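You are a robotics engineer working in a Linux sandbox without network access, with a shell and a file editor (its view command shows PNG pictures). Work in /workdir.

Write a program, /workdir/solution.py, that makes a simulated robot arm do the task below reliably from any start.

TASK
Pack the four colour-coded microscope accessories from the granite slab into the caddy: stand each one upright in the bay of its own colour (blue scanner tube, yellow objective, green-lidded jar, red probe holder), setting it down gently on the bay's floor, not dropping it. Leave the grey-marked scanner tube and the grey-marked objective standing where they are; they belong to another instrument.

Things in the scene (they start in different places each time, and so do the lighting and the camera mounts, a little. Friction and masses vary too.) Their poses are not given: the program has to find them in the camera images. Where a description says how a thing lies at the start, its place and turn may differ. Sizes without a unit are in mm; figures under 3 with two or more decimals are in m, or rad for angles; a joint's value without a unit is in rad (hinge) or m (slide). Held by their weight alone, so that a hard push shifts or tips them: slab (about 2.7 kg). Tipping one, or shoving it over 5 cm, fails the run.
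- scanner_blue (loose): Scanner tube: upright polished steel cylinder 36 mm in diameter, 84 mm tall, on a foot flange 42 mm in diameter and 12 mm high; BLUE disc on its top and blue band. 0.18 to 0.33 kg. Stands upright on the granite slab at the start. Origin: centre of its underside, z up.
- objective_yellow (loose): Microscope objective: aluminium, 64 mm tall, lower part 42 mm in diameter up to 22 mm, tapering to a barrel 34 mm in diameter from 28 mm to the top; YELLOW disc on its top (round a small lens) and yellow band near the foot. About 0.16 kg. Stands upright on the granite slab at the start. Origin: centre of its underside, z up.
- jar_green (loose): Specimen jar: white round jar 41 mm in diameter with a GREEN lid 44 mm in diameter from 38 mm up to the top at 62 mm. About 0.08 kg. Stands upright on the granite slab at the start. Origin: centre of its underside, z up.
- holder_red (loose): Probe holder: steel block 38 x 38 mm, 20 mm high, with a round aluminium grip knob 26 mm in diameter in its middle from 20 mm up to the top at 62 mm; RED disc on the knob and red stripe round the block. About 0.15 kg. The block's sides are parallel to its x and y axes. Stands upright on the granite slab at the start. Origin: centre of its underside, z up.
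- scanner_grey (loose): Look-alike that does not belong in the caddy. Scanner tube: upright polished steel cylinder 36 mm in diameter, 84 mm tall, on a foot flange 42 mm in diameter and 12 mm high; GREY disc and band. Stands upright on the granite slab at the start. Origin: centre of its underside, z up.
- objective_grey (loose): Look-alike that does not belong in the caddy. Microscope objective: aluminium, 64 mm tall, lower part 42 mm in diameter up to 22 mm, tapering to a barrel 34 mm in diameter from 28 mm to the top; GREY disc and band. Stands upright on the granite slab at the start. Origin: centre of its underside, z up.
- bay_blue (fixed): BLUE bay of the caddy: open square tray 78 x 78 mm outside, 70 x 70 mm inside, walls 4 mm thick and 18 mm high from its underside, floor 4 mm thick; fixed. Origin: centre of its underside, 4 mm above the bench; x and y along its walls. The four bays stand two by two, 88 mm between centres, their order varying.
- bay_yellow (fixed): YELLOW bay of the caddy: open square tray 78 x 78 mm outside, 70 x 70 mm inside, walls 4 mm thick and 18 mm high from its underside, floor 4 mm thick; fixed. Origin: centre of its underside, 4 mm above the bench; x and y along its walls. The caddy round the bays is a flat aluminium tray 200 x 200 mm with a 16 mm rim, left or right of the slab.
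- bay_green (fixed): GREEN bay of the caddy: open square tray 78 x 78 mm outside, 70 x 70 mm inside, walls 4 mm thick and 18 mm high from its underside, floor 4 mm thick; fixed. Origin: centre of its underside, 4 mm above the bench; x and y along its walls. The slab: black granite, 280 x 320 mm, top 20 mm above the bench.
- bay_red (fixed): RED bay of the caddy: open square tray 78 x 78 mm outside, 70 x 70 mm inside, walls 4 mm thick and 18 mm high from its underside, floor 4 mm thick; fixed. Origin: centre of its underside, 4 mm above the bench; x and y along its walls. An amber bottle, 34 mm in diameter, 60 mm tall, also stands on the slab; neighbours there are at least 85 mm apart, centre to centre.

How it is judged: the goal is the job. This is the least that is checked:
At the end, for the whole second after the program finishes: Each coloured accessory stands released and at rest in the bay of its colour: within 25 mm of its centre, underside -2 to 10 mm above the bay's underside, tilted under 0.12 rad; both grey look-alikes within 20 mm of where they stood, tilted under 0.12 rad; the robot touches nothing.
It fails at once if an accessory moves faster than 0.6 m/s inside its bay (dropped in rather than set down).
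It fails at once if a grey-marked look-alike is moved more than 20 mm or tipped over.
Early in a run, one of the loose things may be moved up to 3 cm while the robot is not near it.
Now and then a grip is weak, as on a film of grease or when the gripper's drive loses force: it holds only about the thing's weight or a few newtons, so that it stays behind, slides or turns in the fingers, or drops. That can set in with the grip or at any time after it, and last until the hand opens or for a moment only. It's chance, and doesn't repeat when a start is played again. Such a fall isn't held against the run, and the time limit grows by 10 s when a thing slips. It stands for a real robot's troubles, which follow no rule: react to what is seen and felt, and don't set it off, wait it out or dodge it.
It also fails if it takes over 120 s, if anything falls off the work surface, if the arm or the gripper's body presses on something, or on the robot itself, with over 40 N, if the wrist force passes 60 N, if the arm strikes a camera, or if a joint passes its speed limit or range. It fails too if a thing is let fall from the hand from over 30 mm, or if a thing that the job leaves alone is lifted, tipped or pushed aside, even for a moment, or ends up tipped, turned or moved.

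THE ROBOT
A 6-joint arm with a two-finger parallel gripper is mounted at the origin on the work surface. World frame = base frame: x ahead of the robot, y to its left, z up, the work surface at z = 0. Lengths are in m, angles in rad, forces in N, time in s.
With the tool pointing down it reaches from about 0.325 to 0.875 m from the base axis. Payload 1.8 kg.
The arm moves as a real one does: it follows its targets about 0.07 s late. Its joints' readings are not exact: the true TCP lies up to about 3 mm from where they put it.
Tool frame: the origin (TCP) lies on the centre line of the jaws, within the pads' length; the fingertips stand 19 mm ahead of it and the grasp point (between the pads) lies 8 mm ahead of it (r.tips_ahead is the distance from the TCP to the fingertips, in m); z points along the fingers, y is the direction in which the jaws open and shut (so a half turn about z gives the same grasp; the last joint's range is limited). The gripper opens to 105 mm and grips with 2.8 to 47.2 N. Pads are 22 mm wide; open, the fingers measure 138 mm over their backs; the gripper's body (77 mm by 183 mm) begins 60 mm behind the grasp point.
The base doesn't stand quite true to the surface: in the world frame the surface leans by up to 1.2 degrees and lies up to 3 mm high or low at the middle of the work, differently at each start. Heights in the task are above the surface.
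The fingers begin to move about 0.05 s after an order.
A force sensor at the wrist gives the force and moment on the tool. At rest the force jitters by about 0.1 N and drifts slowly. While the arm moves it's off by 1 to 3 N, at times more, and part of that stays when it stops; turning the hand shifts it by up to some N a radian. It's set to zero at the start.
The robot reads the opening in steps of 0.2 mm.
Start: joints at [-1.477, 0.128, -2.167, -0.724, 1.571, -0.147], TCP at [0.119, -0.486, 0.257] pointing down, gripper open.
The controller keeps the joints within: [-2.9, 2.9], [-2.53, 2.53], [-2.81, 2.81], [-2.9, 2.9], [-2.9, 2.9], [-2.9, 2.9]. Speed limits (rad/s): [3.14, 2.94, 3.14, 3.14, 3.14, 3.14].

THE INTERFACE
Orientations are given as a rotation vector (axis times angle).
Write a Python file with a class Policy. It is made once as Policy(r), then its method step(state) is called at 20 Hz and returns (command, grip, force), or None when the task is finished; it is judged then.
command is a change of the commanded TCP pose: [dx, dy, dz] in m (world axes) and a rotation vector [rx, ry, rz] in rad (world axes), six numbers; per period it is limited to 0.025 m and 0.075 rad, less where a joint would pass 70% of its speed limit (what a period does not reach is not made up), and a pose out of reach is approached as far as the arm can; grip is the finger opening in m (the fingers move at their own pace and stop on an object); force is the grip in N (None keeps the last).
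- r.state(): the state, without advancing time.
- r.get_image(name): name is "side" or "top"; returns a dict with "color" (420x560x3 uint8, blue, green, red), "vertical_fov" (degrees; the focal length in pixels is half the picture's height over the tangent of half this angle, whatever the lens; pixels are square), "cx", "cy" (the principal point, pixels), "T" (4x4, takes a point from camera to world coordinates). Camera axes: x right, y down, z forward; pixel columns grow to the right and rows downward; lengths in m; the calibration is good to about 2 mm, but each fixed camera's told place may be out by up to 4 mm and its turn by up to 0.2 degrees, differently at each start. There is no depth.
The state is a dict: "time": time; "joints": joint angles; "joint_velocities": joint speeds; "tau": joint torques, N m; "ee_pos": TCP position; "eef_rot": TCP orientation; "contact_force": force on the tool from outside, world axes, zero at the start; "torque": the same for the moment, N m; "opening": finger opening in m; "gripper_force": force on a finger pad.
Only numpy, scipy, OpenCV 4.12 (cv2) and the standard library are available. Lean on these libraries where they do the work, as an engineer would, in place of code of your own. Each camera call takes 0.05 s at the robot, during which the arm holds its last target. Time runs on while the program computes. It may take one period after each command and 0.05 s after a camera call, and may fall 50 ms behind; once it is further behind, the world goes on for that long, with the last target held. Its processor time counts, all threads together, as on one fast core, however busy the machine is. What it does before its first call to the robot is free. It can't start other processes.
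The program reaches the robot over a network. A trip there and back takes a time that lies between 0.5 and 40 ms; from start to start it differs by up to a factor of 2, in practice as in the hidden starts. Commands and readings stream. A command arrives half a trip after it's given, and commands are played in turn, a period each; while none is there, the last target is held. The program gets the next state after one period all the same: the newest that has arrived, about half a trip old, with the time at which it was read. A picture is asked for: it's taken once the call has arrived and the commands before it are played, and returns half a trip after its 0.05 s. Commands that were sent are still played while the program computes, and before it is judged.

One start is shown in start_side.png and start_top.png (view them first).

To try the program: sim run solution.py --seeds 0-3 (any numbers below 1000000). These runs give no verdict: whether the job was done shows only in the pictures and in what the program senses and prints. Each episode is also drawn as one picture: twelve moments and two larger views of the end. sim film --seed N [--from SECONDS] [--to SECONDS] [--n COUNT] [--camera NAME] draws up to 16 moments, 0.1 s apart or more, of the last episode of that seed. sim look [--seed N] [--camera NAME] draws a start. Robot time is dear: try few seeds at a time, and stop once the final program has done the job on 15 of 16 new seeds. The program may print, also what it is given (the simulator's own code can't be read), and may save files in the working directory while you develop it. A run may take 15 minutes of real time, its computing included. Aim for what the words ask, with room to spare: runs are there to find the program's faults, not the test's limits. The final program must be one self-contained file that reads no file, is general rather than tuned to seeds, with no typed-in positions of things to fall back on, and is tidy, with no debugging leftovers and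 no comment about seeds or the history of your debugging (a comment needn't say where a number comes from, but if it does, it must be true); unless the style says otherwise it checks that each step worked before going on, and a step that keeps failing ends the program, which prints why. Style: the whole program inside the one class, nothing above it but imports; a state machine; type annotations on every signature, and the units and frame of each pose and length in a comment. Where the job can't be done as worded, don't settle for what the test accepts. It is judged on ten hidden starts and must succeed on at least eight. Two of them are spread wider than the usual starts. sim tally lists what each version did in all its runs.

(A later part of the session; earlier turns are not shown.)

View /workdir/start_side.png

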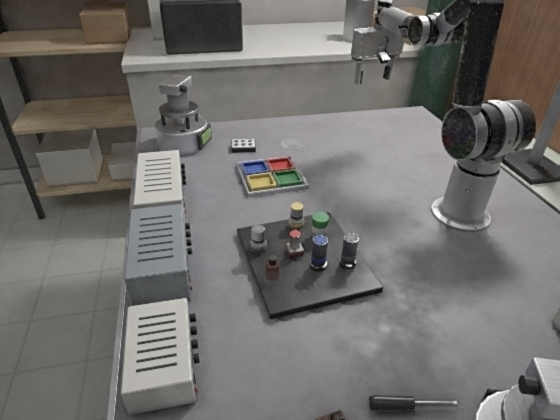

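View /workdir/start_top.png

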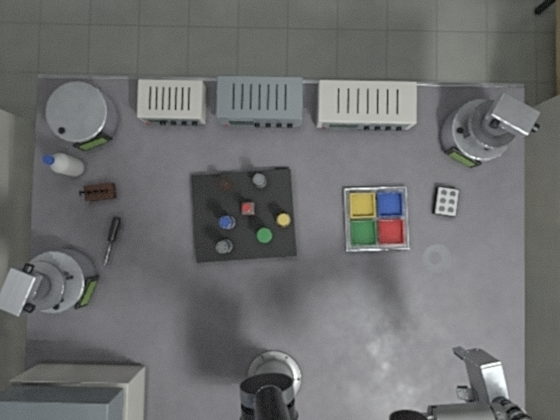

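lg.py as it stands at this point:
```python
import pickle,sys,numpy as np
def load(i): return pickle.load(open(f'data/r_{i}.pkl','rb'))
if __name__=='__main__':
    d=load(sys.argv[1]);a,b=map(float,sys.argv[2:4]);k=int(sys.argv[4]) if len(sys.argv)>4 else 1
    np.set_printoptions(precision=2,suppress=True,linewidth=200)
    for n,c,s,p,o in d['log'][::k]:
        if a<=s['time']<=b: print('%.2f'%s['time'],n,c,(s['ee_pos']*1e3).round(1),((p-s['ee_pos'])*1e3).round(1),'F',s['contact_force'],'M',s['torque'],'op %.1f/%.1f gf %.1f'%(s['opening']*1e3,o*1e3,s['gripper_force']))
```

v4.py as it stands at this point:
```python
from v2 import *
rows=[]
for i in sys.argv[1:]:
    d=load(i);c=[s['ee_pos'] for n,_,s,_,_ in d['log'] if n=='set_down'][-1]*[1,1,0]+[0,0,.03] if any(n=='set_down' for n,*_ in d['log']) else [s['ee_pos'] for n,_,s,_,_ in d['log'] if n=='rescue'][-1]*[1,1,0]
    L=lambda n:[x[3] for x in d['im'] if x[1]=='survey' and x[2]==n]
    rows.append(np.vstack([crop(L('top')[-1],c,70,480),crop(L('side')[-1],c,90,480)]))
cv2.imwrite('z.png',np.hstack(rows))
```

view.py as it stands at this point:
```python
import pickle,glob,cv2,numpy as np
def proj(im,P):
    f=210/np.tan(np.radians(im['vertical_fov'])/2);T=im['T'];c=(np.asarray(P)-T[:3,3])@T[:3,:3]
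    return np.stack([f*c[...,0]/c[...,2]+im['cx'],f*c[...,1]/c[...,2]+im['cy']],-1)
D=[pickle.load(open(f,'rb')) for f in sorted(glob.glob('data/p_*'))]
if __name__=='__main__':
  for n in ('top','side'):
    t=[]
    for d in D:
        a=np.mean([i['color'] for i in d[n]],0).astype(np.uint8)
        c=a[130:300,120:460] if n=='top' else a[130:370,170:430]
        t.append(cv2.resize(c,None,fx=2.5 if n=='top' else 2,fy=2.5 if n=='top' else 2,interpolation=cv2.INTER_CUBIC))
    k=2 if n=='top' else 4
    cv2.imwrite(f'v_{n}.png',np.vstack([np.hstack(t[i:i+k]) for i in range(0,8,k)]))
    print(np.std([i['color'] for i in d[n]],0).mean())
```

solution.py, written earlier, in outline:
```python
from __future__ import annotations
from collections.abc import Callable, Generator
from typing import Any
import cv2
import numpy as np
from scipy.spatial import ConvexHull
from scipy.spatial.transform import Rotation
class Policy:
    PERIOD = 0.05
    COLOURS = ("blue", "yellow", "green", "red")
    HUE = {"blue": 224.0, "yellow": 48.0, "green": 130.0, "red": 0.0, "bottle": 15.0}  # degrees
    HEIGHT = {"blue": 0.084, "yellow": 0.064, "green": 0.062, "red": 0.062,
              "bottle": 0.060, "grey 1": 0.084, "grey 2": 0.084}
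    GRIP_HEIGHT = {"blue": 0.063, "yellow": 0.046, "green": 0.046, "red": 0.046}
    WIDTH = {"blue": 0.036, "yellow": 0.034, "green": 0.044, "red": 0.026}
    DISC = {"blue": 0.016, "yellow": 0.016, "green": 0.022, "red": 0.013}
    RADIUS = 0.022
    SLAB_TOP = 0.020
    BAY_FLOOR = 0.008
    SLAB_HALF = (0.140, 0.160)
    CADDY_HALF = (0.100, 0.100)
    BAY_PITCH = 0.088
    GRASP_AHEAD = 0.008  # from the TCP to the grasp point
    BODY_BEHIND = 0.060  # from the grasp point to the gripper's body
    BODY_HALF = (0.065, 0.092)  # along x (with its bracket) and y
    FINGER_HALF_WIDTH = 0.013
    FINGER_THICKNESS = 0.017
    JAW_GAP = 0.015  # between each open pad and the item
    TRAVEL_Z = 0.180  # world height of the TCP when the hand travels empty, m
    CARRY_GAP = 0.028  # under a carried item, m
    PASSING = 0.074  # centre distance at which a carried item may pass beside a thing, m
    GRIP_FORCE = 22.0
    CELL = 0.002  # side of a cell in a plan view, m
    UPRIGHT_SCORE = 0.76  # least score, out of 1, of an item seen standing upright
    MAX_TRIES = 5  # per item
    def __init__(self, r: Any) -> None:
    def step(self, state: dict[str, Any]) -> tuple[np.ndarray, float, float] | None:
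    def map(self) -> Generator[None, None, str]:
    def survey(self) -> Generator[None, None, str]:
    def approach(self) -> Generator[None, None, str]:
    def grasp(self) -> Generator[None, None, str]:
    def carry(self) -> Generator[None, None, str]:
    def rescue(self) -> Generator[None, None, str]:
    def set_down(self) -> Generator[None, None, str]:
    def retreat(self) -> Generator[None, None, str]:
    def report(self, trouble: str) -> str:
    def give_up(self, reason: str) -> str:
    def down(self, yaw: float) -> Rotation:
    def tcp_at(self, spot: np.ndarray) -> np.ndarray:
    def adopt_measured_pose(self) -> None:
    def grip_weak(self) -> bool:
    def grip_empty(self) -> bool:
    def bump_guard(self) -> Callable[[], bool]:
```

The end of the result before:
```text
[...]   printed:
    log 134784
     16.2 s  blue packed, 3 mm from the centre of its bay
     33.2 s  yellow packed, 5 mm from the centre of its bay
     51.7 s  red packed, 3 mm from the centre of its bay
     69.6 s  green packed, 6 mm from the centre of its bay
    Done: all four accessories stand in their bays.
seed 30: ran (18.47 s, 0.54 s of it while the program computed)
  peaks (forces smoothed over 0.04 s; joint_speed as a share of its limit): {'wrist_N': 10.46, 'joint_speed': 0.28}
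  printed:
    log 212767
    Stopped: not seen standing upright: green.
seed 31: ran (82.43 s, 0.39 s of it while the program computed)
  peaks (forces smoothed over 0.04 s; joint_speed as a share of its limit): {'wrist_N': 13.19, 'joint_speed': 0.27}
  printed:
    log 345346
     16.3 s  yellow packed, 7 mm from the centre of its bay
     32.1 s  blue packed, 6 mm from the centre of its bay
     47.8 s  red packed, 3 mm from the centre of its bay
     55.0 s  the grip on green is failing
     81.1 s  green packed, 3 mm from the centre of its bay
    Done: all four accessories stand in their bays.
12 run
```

```bash
cd /workdir; python3 lg.py 217556 21.8 22.9; echo; python3 lg.py 499509 6.2 7.3; echo; python3 lg.py 345346 54.6 59 2; python3 v4.py 212767; cat > t5.py <<'E'
from lg import *;from solution import *
np.set_printoptions(precision=1,suppress=True,linewidth=200)
def rnd(img,r,floor,cell):
    sl=np.array(np.gradient(cv2.GaussianBlur(img,(0,0),1)));sl/=np.maximum(np.linalg.norm(sl,axis=0),floor)
    o=np.mgrid[-32:33,-32:33];d=np.maximum(np.hypot(*o),1);ring=np.exp(-((d-r/cell)/1.5)**2)
    return sum(cv2.filter2D(s,-1,k/d*ring/ring.sum()) for s,k in zip(sl,o))
F=lambda x:{**x[0],'color':np.mean([a['color'] for a in x],0,dtype=np.float32)}
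p=Policy(None);o=np.stack(np.meshgrid(*[np.linspace(-.07,.07,141)]*2,indexing='ij'),-1)
for i in sys.argv[1:]:
    d=load(i);p=Policy(None);v=F([x[3] for x in d['im'][:2]]);p.find_caddy(v);p.find_slab(v);print(i,p.caddy*1e3)
    for t,st,n,im in d['im']:
        if st=='set_down':
            _,c,s,_,_=[l for l in d['log'] if l[2]['time']>=t][0];Rm=Rotation.from_rotvec(s['eef_rot']);k0=s['ee_pos']+Rm.apply([0,0,-.23])
            sc=rnd(np.log(p.plan_view(F([im]),o+k0[:2],k0[2]).mean(-1)+1),.023,.02,.001)[50:91,50:91];k=np.unravel_index(sc.argmax(),sc.shape)
            p.views={n:F([x[3] for x in d['im'] if x[0]>t and x[1]=='survey' and x[2]==n][:2]) for n in ('top','side')}
            sp,v=p.find_upright(c,p.bays[c],.05)
            print('  ',c[0],'cap',np.array(k)-20,'%.2f'%sc.max(),'item-tcp',(sp[:2]-s['ee_pos'][:2])*1e3,'err',(sp[:2]-p.bays[c])*1e3,'jaw',Rm.apply([0,1,0])[:2],'%.2f'%v)
E
python3 t5.py 217556 307889 516753 499509 710208 846377 605884 47491 776429 134784 212767 345346
```

View /workdir/z.png

```text
21.81 grasp yellow [ 638.4 -197.7   74. ] [ 0.2  0.5 -0. ] F [-1.83 -1.49  0.59] M [ 0.04  0.   -0.01] op 33.0/20.0 gf 21.9
21.86 grasp yellow [ 638.4 -197.7   74. ] [ 0.2  0.5 -0. ] F [-1.8  -1.48  0.63] M [ 0.04  0.   -0.01] op 33.0/20.0 gf 21.9
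21.91 grasp yellow [ 638.4 -197.7   74. ] [ 0.2  0.5 -0. ] F [-1.97 -1.6   0.46] M [ 0.04 -0.01  0.  ] op 33.0/20.0 gf 21.9
21.96 grasp yellow [ 638.4 -197.8   74.1] [ 0.3  0.6 -0.1] F [-2.61 -3.35  1.55] M [-0.27  0.13  0.  ] op 33.0/20.0 gf 22.0
22.01 grasp yellow [ 638.4 -197.8   74.1] [ 0.3  0.6 -0.1] F [-1.83 -2.19  0.89] M [-0.08  0.04 -0.01] op 33.0/20.0 gf 14.0
22.06 carry yellow [ 638.4 -197.8   74.1] [0.3 0.6 0.1] F [-1.91 -1.91  0.91] M [-0.05  0.03 -0.  ] op 33.0/20.0 gf 13.3
22.11 carry yellow [ 638.4 -197.8   74.1] [0.3 0.6 0.9] F [-1.99 -1.83  1.  ] M [-0.07  0.03 -0.01] op 33.0/20.0 gf 13.2
22.16 carry yellow [ 638.4 -197.8   74.1] [0.3 0.6 2.6] F [-2.12 -1.66  0.93] M [-0.09  0.03 -0.01] op 33.0/20.0 gf 13.2
22.21 carry yellow [ 638.4 -197.8   74.1] [0.3 0.6 5.4] F [-1.79 -2.06  0.39] M [-0.07  0.02 -0.01] op 33.0/20.0 gf 13.2
22.26 carry yellow [ 638.5 -197.8   74.7] [0.1 0.6 8.7] F [-1.88 -1.7  -1.96] M [-0.    0.02 -0.01] op 33.0/20.0 gf 13.2
22.31 carry yellow [ 639.  -198.    76.8] [-0.3  0.8 11. ] F [-0.72 -1.57 -1.67] M [-0.03 -0.01 -0.01] op 33.0/20.0 gf 13.2
22.36 carry yellow [ 638.8 -198.    79.6] [-0.1  0.7 12.8] F [-1.93 -2.21 -1.78] M [-0.03  0.01 -0.01] op 33.0/20.0 gf 13.2
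22.41 carry yellow [ 638.6 -197.9   83.7] [ 0.1  0.7 13.3] F [-1.36 -1.81 -1.55] M [-0.03  0.02 -0.01] op 33.0/20.0 gf 13.2
22.46 carry yellow [ 638.6 -197.9   89. ] [ 0.   0.7 12.6] F [-1.5  -1.87 -1.18] M [-0.02  0.01 -0.01] op 33.0/20.0 gf 13.2
22.51 carry yellow [ 638.7 -197.9   94.6] [-0.   0.7 11.6] F [-2.17 -2.19 -0.34] M [-0.01  0.01 -0.01] op 33.0/20.0 gf 13.2
22.56 carry yellow [ 638.6 -197.9   99.9] [ 0.1  0.6 10.7] F [-1.46 -1.35 -0.09] M [-0.01  0.01 -0.  ] op 32.7/20.0 gf 13.2
22.61 carry yellow [ 638.3 -197.7  104.8] [0.4 0.5 9.7] F [-1.15 -1.2  -0.23] M [ 0.01 -0.01 -0.01] op 32.0/20.0 gf 13.1
22.66 retreat yellow [ 637.9 -197.6  109.2] [0.7 0.4 5. ] F [-1.42 -1.02  0.15] M [ 0.05 -0.02 -0.01] op 24.6/64.0 gf 0.0
22.71 retreat yellow [ 637.5 -197.4  113.1] [1.1 0.2 1.1] F [-2.1  -1.23 -0.76] M [-0.01  0.   -0.01] op 21.5/64.0 gf 0.0
22.76 retreat yellow [ 637.5 -197.4  116.2] [ 1.1  0.2 -2. ] F [-1.59 -1.98  0.63] M [-0.    0.02  0.  ] op 23.2/64.0 gf 0.0
22.81 retreat yellow [ 637.7 -197.5  117.2] [ 1.   0.3 -3. ] F [-1.55 -1.83  0.56] M [-0.02 -0.01 -0.01] op 30.1/64.0 gf 0.0
22.86 retreat yellow [ 637.5 -197.4  116.9] [ 1.2  0.2 -2.7] F [-1.64 -1.72 -0.47] M [-0.01 -0.01 -0.02] op 38.7/64.0 gf 0.0

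6.22 grasp blue [517.4 -13.8  91. ] [ 0.3  0.7 -0. ] F [-0.66  1.46  0.21] M [-0.   -0.05  0.07] op 35.6/22.0 gf 0.1
6.27 grasp blue [517.4 -13.6  91. ] [ 0.3  0.5 -0. ] F [-1.18  0.83  1.08] M [-0.18  0.02  0.08] op 34.9/22.0 gf 22.0
6.32 grasp blue [517.4 -13.4  91. ] [ 0.3  0.3 -0. ] F [-0.73  1.13  0.82] M [-0.15  0.05  0.06] op 34.9/22.0 gf 22.0
6.37 grasp blue [517.4 -13.3  91. ] [ 0.3  0.2 -0. ] F [-0.89  1.15  0.88] M [-0.16  0.01  0.07] op 34.9/22.0 gf 22.0
6.42 grasp blue [517.4 -13.2  91. ] [ 0.3  0.1 -0. ] F [-0.96  1.17  0.87] M [-0.14  0.02  0.06] op 34.9/22.0 gf 22.0
6.47 grasp blue [517.4 -13.2  91. ] [ 0.3  0.1 -0. ] F [-1.2   1.08  1.  ] M [-0.15  0.03  0.07] op 34.9/22.0 gf 22.0
6.52 carry blue [517.4 -13.1  91.1] [0.3 0.  0.1] F [-1.16  1.5  -2.48] M [ 0.01 -0.02  0.06] op 34.9/22.0 gf 22.0
6.57 carry blue [517.5 -13.1  91.3] [0.2 0.  0.6] F [-0.9   1.52 -1.88] M [-0.01 -0.03  0.06] op 34.9/22.0 gf 22.0
6.62 carry blue [517.6 -13.1  91.6] [0.1 0.  2. ] F [-1.04  1.39 -1.98] M [-0.01 -0.03  0.06] op 34.9/22.0 gf 22.0
6.67 carry blue [517.7 -13.2  92.1] [-0.1  0.1  4.4] F [-1.49  1.66 -2.3 ] M [-0.   -0.02  0.07] op 34.9/22.0 gf 22.0
6.72 carry blue [518.2 -13.3  93.5] [-0.6  0.2  6.9] F [-0.47  1.61 -2.28] M [-0.02 -0.01  0.06] op 34.9/22.0 gf 21.6
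6.77 carry blue [518.2 -13.2  95.3] [-0.5  0.1  9.5] F [-0.69  1.36 -1.91] M [ 0.01 -0.04  0.07] op 34.9/22.0 gf 21.5
6.82 carry blue [517.5 -13.1  97.6] [ 0.2  0.  11.8] F [-1.59  1.28 -2.57] M [-0.02 -0.03  0.06] op 34.9/22.0 gf 21.5
6.87 carry blue [516.8 -13.  101.3] [ 0.8 -0.1 12.7] F [-1.3   2.1  -2.82] M [-0.01 -0.02  0.06] op 34.9/22.0 gf 21.5
6.92 carry blue [516.4 -12.9 106. ] [ 1.3 -0.2 12.6] F [-1.09  1.88 -2.31] M [-0.01 -0.02  0.06] op 34.9/22.0 gf 21.5
6.97 carry blue [516.1 -12.9 111.2] [ 1.6 -0.2 12. ] F [-0.87  1.48 -1.99] M [ 0.   -0.04  0.07] op 34.9/22.0 gf 21.5
7.02 carry blue [515.5 -12.8 116.1] [ 2.1 -0.3 11.6] F [-1.33  1.65 -1.92] M [-0.01 -0.03  0.07] op 34.7/22.0 gf 21.5
7.07 carry blue [514.8 -12.7 120.5] [ 2.9 -0.4 11. ] F [-0.54  1.76 -2.21] M [-0.02 -0.03  0.06] op 34.2/22.0 gf 21.4
7.12 set_down blue [514.1 -12.5 124.6] [ 3.6 -0.6  2.5] F [-0.48  5.74 -0.31] M [ 0.47 -0.15  0.05] op 30.6/22.0 gf 0.3
7.17 retreat blue [514.4 -12.6 129.3] [ 3.3 -0.5 -2.1] F [-1.6   1.79  0.45] M [-0.01  0.02  0.07] op 25.1/66.0 gf 0.0
7.22 retreat blue [516.  -12.8 133.1] [ 1.7 -0.3 -5.9] F [-0.23  1.67  3.23] M [-0.03 -0.08  0.06] op 22.9/66.0 gf 0.0
7.27 retreat blue [516.3 -12.9 132.7] [ 1.4 -0.2 -5.5] F [-0.76  1.74  0.6 ] M [-0.01 -0.02  0.07] op 24.9/66.0 gf 0.0

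54.62 carry green [ 522.7 -377.8  119.1] [ 2.  -1.4 13.6] F [-0.97  0.25 -2.21] M [0.02 0.03 0.02] op 43.5/30.0 gf 22.0
54.73 carry green [ 523.  -378.1  128.6] [ 1.7 -1.1 13.8] F [-0.95 -0.02 -0.79] M [0.   0.01 0.02] op 43.5/30.0 gf 22.0
54.83 carry green [ 523.8 -378.8  139.3] [ 0.9 -0.4 12.8] F [-1.13 -1.43 -1.78] M [-0.01  0.    0.03] op 43.5/30.0 gf 22.0
54.92 carry green [ 524.2 -379.2  149.5] [0.4 0.  9.7] F [-1.87 -0.29 -2.16] M [ 0.   -0.01  0.01] op 43.5/30.0 gf 22.0
55.02 set_down green [ 524.7 -379.6  158.9] [ -0.    0.4 -11.7] F [-1.41 -0.43 -0.26] M [0.02 0.02 0.01] op 43.7/30.0 gf 7.7
55.12 set_down green [ 525.7 -380.5  159.9] [ -1.    1.3 -24.7] F [-0.27 -0.4   0.71] M [0.01 0.02 0.  ] op 43.5/30.0 gf 22.0
55.23 set_down green [ 528.2 -382.8  150.5] [ -3.5   3.6 -27.3] F [-2.25 -0.89  0.54] M [-0.03 -0.04  0.01] op 43.5/30.0 gf 22.0
55.33 set_down green [ 527.  -381.8  133.3] [ -2.3   2.6 -17.3] F [-0.98  0.1  -1.06] M [0.02 0.01 0.01] op 43.5/30.0 gf 22.0
55.42 set_down green [ 525.8 -380.7  119.2] [-1.2  1.5 -5.7] F [-0.3  -0.56 -1.36] M [-0.   -0.    0.01] op 43.5/30.0 gf 22.0
55.52 set_down green [ 525.  -379.9  114. ] [-0.3  0.7 -3. ] F [-0.49 -0.22 -1.43] M [0.01 0.   0.  ] op 43.5/30.0 gf 22.0
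55.62 set_down green [ 525.6 -380.5  114.3] [-0.9  1.3 -5.8] F [-0.49  0.08 -0.44] M [ 0.   -0.01  0.  ] op 43.5/30.0 gf 22.0
55.73 set_down green [ 525.6 -380.5  112.6] [-0.9  1.3 -6.6] F [-0.53 -0.23 -0.91] M [-0.   -0.    0.02] op 43.5/30.0 gf 22.0
55.83 set_down green [ 525.2 -380.1  109.1] [-0.5  0.9 -5.6] F [-0.35  0.02 -0.68] M [ 0.01 -0.01  0.01] op 43.5/30.0 gf 22.0
55.92 set_down green [ 524.9 -379.8  105.6] [-0.2  0.6 -4.6] F [-0.13 -0.13 -0.9 ] M [0.   0.01 0.01] op 43.5/30.0 gf 22.0
56.02 set_down green [ 524.8 -379.7  102.8] [-0.1  0.6 -4.3] F [-0.43  0.31 -0.98] M [0.03 0.01 0.02] op 43.5/30.0 gf 22.0
56.12 set_down green [ 524.8 -379.7  100.2] [-0.1  0.6 -4.3] F [-1.28 -0.16 -0.98] M [-0.01  0.01  0.02] op 43.5/30.0 gf 22.0
56.23 set_down green [ 524.8 -379.7   97.7] [-0.1  0.5 -4.3] F [-1.2  -0.62 -0.74] M [ 0.01 -0.    0.  ] op 43.5/30.0 gf 22.0
56.33 set_down green [ 524.8 -379.7   95.2] [-0.1  0.5 -4.2] F [-0.84  0.1  -1.3 ] M [-0.    0.01  0.02] op 43.5/30.0 gf 22.0
56.42 set_down green [ 524.8 -379.7   92.7] [-0.1  0.5 -4.2] F [-0.52  0.09 -0.5 ] M [0.   0.   0.01] op 43.5/30.0 gf 22.0
56.52 set_down green [ 524.8 -379.7   90.2] [-0.1  0.5 -4.2] F [-0.65 -0.08 -0.79] M [0. 0. 0.] op 43.5/30.0 gf 22.0
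56.62 set_down green [ 524.8 -379.7   87.7] [-0.1  0.5 -4.2] F [-0.32  0.36 -0.92] M [ 0.   -0.    0.02] op 43.5/30.0 gf 22.0
56.73 set_down green [ 524.8 -379.7   85.2] [-0.1  0.5 -2.9] F [-0.63 -0.08 -0.74] M [-0.01 -0.01  0.  ] op 43.5/30.0 gf 22.0
56.83 set_down green [ 524.6 -379.6   83. ] [ 0.1  0.4 -2. ] F [-0.58  0.24 -1.36] M [-0.01  0.01  0.01] op 43.5/30.0 gf 22.0
56.92 set_down green [ 524.7 -379.6   82.1] [-0.   0.5 -2.3] F [-1.01  0.2  -1.38] M [0.   0.02 0.02] op 43.5/30.0 gf 22.0
57.02 set_down green [ 524.8 -379.7   81.3] [-0.1  0.5 -2.7] F [-0.36  0.18 -1.17] M [-0.    0.01  0.01] op 43.5/30.0 gf 22.0
57.12 set_down green [ 524.8 -379.7   80.1] [-0.1  0.5 -2.7] F [-0.84  0.25 -0.82] M [ 0.   -0.    0.02] op 43.5/30.0 gf 22.0
57.23 set_down green [ 524.7 -379.8   78.8] [ 0.   0.6 -2.6] F [-0.54  0.28 -0.68] M [-0.02  0.03  0.01] op 43.5/30.0 gf 22.0
57.33 set_down green [ 524.6 -379.8   77.5] [ 0.   0.6 -2.5] F [-0.68  0.41 -1.12] M [ 0.   -0.01  0.01] op 43.5/30.0 gf 22.0
57.42 set_down green [ 525.  -380.1   77. ] [-0.3  0.9 -0.3] F [-2.3   0.5   6.56] M [0.25 0.26 0.02] op 43.5/30.0 gf 22.0
57.52 set_down green [ 525.1 -380.2   77. ] [-0.4  1.  -0.2] F [-2.6   1.16  6.63] M [0.27 0.27 0.04] op 43.5/30.0 gf 22.0
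57.62 retreat green [ 525.1 -380.2   77. ] [-0.4  1.  -0.3] F [-2.49  1.02  6.7 ] M [0.27 0.27 0.03] op 43.5/74.0 gf 22.0
57.73 retreat green [ 524.9 -380.    76.8] [-0.2  0.8  0. ] F [-0.88 -0.02 -0.61] M [0.03 0.01 0.  ] op 45.9/74.0 gf 0.0
57.83 retreat green [ 525.  -380.1   76.9] [-0.3  0.9 -0.1] F [-0.9   0.07  0.28] M [-0.01 -0.    0.01] op 61.2/74.0 gf 0.0
57.92 retreat green [ 525.  -380.1   76.8] [-0.3  0.9  0.3] F [-0.93  0.12 -0.25] M [0.   0.01 0.01] op 72.4/74.0 gf 0.0
58.02 retreat green [ 525.  -380.1   76.9] [-0.3  0.9  5.3] F [-0.76 -0.06  0.1 ] M [-0.01 -0.01  0.01] op 73.9/74.0 gf 0.0
58.12 retreat green [ 523.9 -379.1   76.4] [ 0.8 -0.1 19.5] F [-0.75 -0.05 -1.04] M [ 0.   -0.01  0.02] op 74.1/74.0 gf 0.0
58.23 retreat green [ 523.  -378.3   84.7] [ 1.7 -0.9 29.7] F [-0.95  0.64 -0.92] M [ 0.01 -0.01  0.02] op 74.1/74.0 gf 0.0
58.33 retreat green [ 522.8 -378.1  103.1] [ 1.9 -1.1 30. ] F [-0.57  0.46  0.03] M [-0.01 -0.    0.  ] op 74.1/74.0 gf 0.0
58.42 retreat green [ 521.5 -376.9  122.4] [ 3.1 -2.2 29.4] F [-1.35  1.03  1.12] M [0.01 0.02 0.01] op 74.1/74.0 gf 0.0
58.52 retreat green [ 521.1 -376.5  141.1] [ 3.6 -2.6 27.7] F [-0.91  0.34  0.81] M [ 0.01 -0.    0.02] op 74.1/74.0 gf 0.0
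58.62 retreat green [ 521.4 -376.8  159.4] [ 3.3 -2.4 18.8] F [-1.01 -0.17  1.56] M [-0.    0.01  0.01] op 74.1/74.0 gf 0.0
58.73 retreat green [ 522.  -377.4  173.9] [ 2.7 -1.8  6.1] F [-0.58  0.3  -0.84] M [-0.    0.01  0.02] op 74.1/74.0 gf 0.0
58.83 retreat green [ 523.1 -378.4  180.1] [ 2.8  2.9 -0. ] F [-0.61 -0.3   0.3 ] M [-0.01 -0.01  0.02] op 74.1/74.0 gf 0.0
58.92 retreat green [ 523.2 -378.4  180.2] [ 8.8 21.6  0.5] F [-0.95  0.2  -0.42] M [-0.01  0.02  0.01] op 74.1/74.0 gf 0.0
217556 [537.3 169.6]
   g cap [-1 -3] 0.75 item-tcp [-1.7 -4.4] err [-2. -4.] jaw [ 0.5 -0.9] 0.97
   y cap [1 2] 0.82 item-tcp [-1.4 -1.1] err [-2.  0.] jaw [-0.3 -1. ] 0.98
   b cap [0 2] 0.83 item-tcp [-6.7 -2.5] err [-8. -2.] jaw [-0.4 -0.9] 0.95
   r cap [0 1] 0.86 item-tcp [-3.6  2. ] err [-2.  4.] jaw [ 0.1 -1. ] 0.92
307889 [ 589.8 -220.3]
   g cap [3 1] 0.84 item-tcp [4.2 9.5] err [4. 8.] jaw [-0.2 -1. ] 0.94
   b cap [2 1] 0.89 item-tcp [2.1 4.5] err [ 0. -2.] jaw [ 0.3 -1. ] 0.98
   r cap [4 2] 0.87 item-tcp [6.2 7.9] err [4. 2.] jaw [-0.3 -1. ] 0.92
   y cap [3 2] 0.88 item-tcp [3.8 5.8] err [0. 0.] jaw [ 0.6 -0.8] 0.98
516753 [488.4 227.8]
   r cap [0 1] 0.61 item-tcp [8.5 3.7] err [8. 4.] jaw [1.  0.1] 0.92
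   y cap [0 1] 0.85 item-tcp [3.2 1.1] err [ 0. -2.] jaw [-0.4 -0.9] 0.99
   b cap [1 0] 0.81 item-tcp [5.2 0.1] err [2. 0.] jaw [-0.4 -0.9] 0.94
   g cap [1 0] 0.86 item-tcp [1.6 0. ] err [-2.  0.] jaw [-0.5 -0.9] 0.92
499509 [ 578.1 -294.7]
   b cap [ 2 -4] 0.76 item-tcp [ 4.6 -2.6] err [ 4. -4.] jaw [-0.6 -0.8] 0.95
   r cap [ 0 -3] 0.81 item-tcp [ 1.2 -6. ] err [ 0. -8.] jaw [ 0.4 -0.9] 0.95
   g cap [-2 -4] 0.68 item-tcp [ 6.1 -0.9] err [2. 2.] jaw [-0.2 -1. ] 0.95
   y cap [ 1 -4] 0.64 item-tcp [ 1.9 -2. ] err [-2.  0.] jaw [ 0.6 -0.8] 0.98
710208 [462.1 246.4]
   y cap [-3  1] 0.69 item-tcp [0.3 7.6] err [0. 8.] jaw [-0.1 -1. ] 0.97
   r cap [-3  6] 0.84 item-tcp [ 1.1 12.7] err [0. 8.] jaw [-0.1 -1. ] 0.91
   g cap [-4  5] 0.59 item-tcp [-0.2  7.4] err [-2.  0.] jaw [ 0.4 -0.9] 0.92
   b cap [-3  6] 0.82 item-tcp [-2.6 11. ] err [-2.  2.] jaw [-0.9 -0.5] 0.91
846377 [ 584.6 -213.9]
   r cap [-5  4] 0.75 item-tcp [ 0.5 -0.6] err [ 0. -2.] jaw [-1.   0.3] 0.90
   g cap [0 0] 0.81 item-tcp [2.6 4.7] err [2. 4.] jaw [ 0.6 -0.8] 0.95
   y cap [-5  6] 0.71 item-tcp [4.3 1.4] err [4. 0.] jaw [-0.6 -0.8] 0.98
   b cap [-1  0] 0.85 item-tcp [4.2 5.2] err [4. 4.] jaw [ 0.8 -0.6] 0.95
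605884 [ 496.1 -129.6]
   g cap [-5  2] 0.60 item-tcp [2.1 7.5] err [2. 6.] jaw [ 0.3 -0.9] 0.84
   r cap [-4  4] 0.67 item-tcp [1.  0.4] err [ 2. -4.] jaw [ 0.4 -0.9] 0.94
   y cap [-5 -1] 0.64 item-tcp [0.  4.3] err [0. 2.] jaw [ 0.6 -0.8] 0.99
   b cap [ 2 -1] 0.72 item-tcp [1.9 4.8] err [2. 2.] jaw [ 0.6 -0.8] 0.86
47491 [477.1 229.8]
   b cap [3 0] 0.95 item-tcp [-5.1  3.8] err [-6.  4.] jaw [-0.2 -1. ] 0.96
   y cap [4 0] 0.84 item-tcp [0.1 4.7] err [0. 2.] jaw [-0.7 -0.7] 0.99
   r cap [4 0] 0.92 item-tcp [3.5 1. ] err [2. 0.] jaw [ 0.1 -1. ] 0.93
   g cap [4 0] 0.87 item-tcp [1.2 7.1] err [0. 4.] jaw [-0.8 -0.6] 0.96
776429 [ 542.8 -286.7]
   g cap [0 1] 0.80 item-tcp [-1.6 -0.8] err [-2. -2.] jaw [ 0.8 -0.6] 0.96
   r cap [-1  1] 0.70 item-tcp [3.6 5.8] err [4. 4.] jaw [ 0. -1.] 0.92
   b cap [0 1] 0.75 item-tcp [7. 3.] err [6. 0.] jaw [-0.5 -0.9] 0.94
   y cap [1 3] 0.58 item-tcp [4.2 6.3] err [2. 2.] jaw [ 0.8 -0.5] 0.98
134784 [ 541.2 -221.7]
   b cap [ 2 -1] 0.84 item-tcp [4.3 3.4] err [4. 2.] jaw [ 0.2 -1. ] 0.91
   y cap [1 0] 0.88 item-tcp [5.9 4.2] err [6. 2.] jaw [ 0.4 -0.9] 0.99
   r cap [ 0 -1] 0.92 item-tcp [2.5 3.6] err [2. 2.] jaw [ 0.5 -0.9] 0.96
   g cap [ 2 -1] 0.86 item-tcp [4.  7.9] err [2. 6.] jaw [ 0.7 -0.7] 0.81
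212767 [577.6 -67.4]
   g cap [-3  0] 0.88 item-tcp [4.  3.5] err [4. 2.] jaw [ 0.4 -0.9] 0.66
345346 [544.4 126.9]
   y cap [9 1] 0.69 item-tcp [6.1 1.5] err [6. 2.] jaw [-0.9 -0.4] 0.98
   b cap [5 3] 0.86 item-tcp [7.8 6.9] err [4. 4.] jaw [-0.8 -0.6] 0.96
   r cap [4 2] 0.60 item-tcp [ 6.1 -0.7] err [ 0. -4.] jaw [ 0.4 -0.9] 0.95
   g cap [6 4] 0.77 item-tcp [6.3 7.4] err [0. 4.] jaw [-0.8 -0.6] 0.90
```

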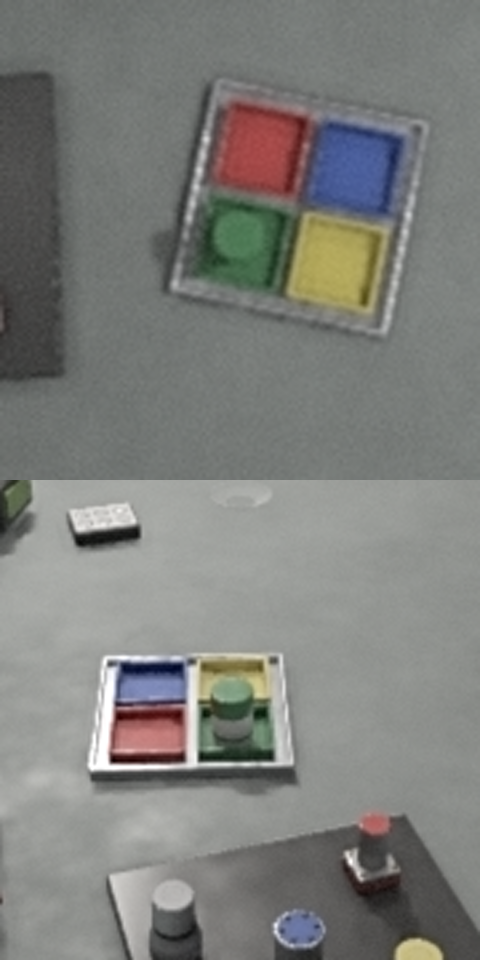

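```bash
cd /workdir; cat > t6.py <<'E'
from lg import *;from solution import *;from view import D
np.set_printoptions(precision=4,suppress=True,linewidth=200)
F=lambda x:{**x[0],'color':np.mean([a['color'] for a in x],0,dtype=np.float32)}
ids='217556 307889 516753 499509 710208 846377 605884 47491 776429 134784 212767 345346'.split()
S=[];o=[]
for i in ids:
    d=load(i);S+=[l[2] for l in d['log'][::10]]
    g=np.array([l[2]['gripper_force'] for l in d['log'] if l[0]=='carry']);g2=np.array([l[2]['gripper_force'] for l in d['log'] if l[0]=='set_down']);print(i,np.percentile(g,[0,1,50,100]),np.percentile(g2,[0,1,50,100]))
    p=Policy(None);p.views={n:F([x[3] for x in d['im'] if x[1]=='survey' and x[2]==n][:2]) for n in ('top','side')};p.find_caddy(p.views['top']);p.find_slab(p.views['top']);p.find_items()
    for c in ('green','yellow'):
        gr=p.window(p.spots[c],.05);pl=p.plan_view(p.views['top'],gr,.02+p.HEIGHT[c]);Y=cv2.cvtColor(pl,cv2.COLOR_BGR2GRAY);Y=Y-np.median(Y)
        o.append(p.centroid(gr,p.tint(pl,c),p.spots[c][:2],p.DISC[c]+.005)-p.centroid(gr,Y,p.spots[c][:2],p.DISC[c]+.005))
print('chroma-luma',np.mean(o,0)*1e3,np.std(o,0)*1e3)
q=np.array([s['joints'] for s in S]);P=np.array([s['ee_pos'] for s in S])
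r=P[:,0]*np.cos(q[:,0])+P[:,1]*np.sin(q[:,0]);print('offset',np.mean(-P[:,0]*np.sin(q[:,0])+P[:,1]*np.cos(q[:,0])))
a=q[:,1];b=q[:,1]-q[:,2]
print(np.linalg.lstsq(np.c_[np.sin(a),np.cos(a),np.sin(b),np.cos(b),a*0+1],np.c_[r,P[:,2]],rcond=None)[:2]);print(q.min(0),q.max(0))
E
python3 t6.py
```

```text
217556 [13.1056 13.1842 21.9752 21.9825] [21.9333 21.9375 21.9663 22.0253]
307889 [21.971  21.9714 21.9857 21.9994] [21.9325 21.9332 21.9806 22.0031]
516753 [21.9444 21.9559 21.9824 22.0003] [21.9472 21.9487 21.985  22.0613]
499509 [21.443  21.4536 21.9851 21.9991] [ 0.2954 21.8798 21.9851 22.0099]
710208 [21.9477 21.9501 21.9727 21.9817] [21.9508 21.9511 21.9731 21.9877]
846377 [13.3386 21.921  21.9924 22.0753] [21.9813 21.9813 21.9926 22.0387]
605884 [21.9675 21.9675 21.9865 21.9916] [21.9232 21.9234 21.9683 21.9913]
47491 [21.9624 21.9624 21.9751 21.9938] [21.9472 21.9476 21.9785 21.9853]
776429 [20.4694 21.9557 21.9778 22.0021] [21.9332 21.935  21.9776 22.0001]
134784 [21.8396 21.8429 21.9429 22.    ] [21.7898 21.791  21.9429 22.0081]
212767 [21.9094 21.9094 21.9097 21.9188] [21.8937 21.8937 21.9096 21.9217]
345346 [16.8325 21.9336 21.9872 22.0003] [ 7.7152 21.9338 21.9872 22.0017]
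chroma-luma [-0.189  -0.1879] [0.768  1.5636]
offset 0.07310745980612654
(array([[ 0.392 , -0.0018],
       [-0.0061,  0.3874],
       [ 0.3189, -0.0023],
       [ 0.0029,  0.3241],
       [ 0.2133,  0.0896]]), array([0.002 , 0.0021]))
[-1.4767 -0.1042 -2.7229 -1.6699  1.5681 -1.6913] [ 0.6955  0.8957 -1.4918 -0.6726  1.5734  1.456 ]
```

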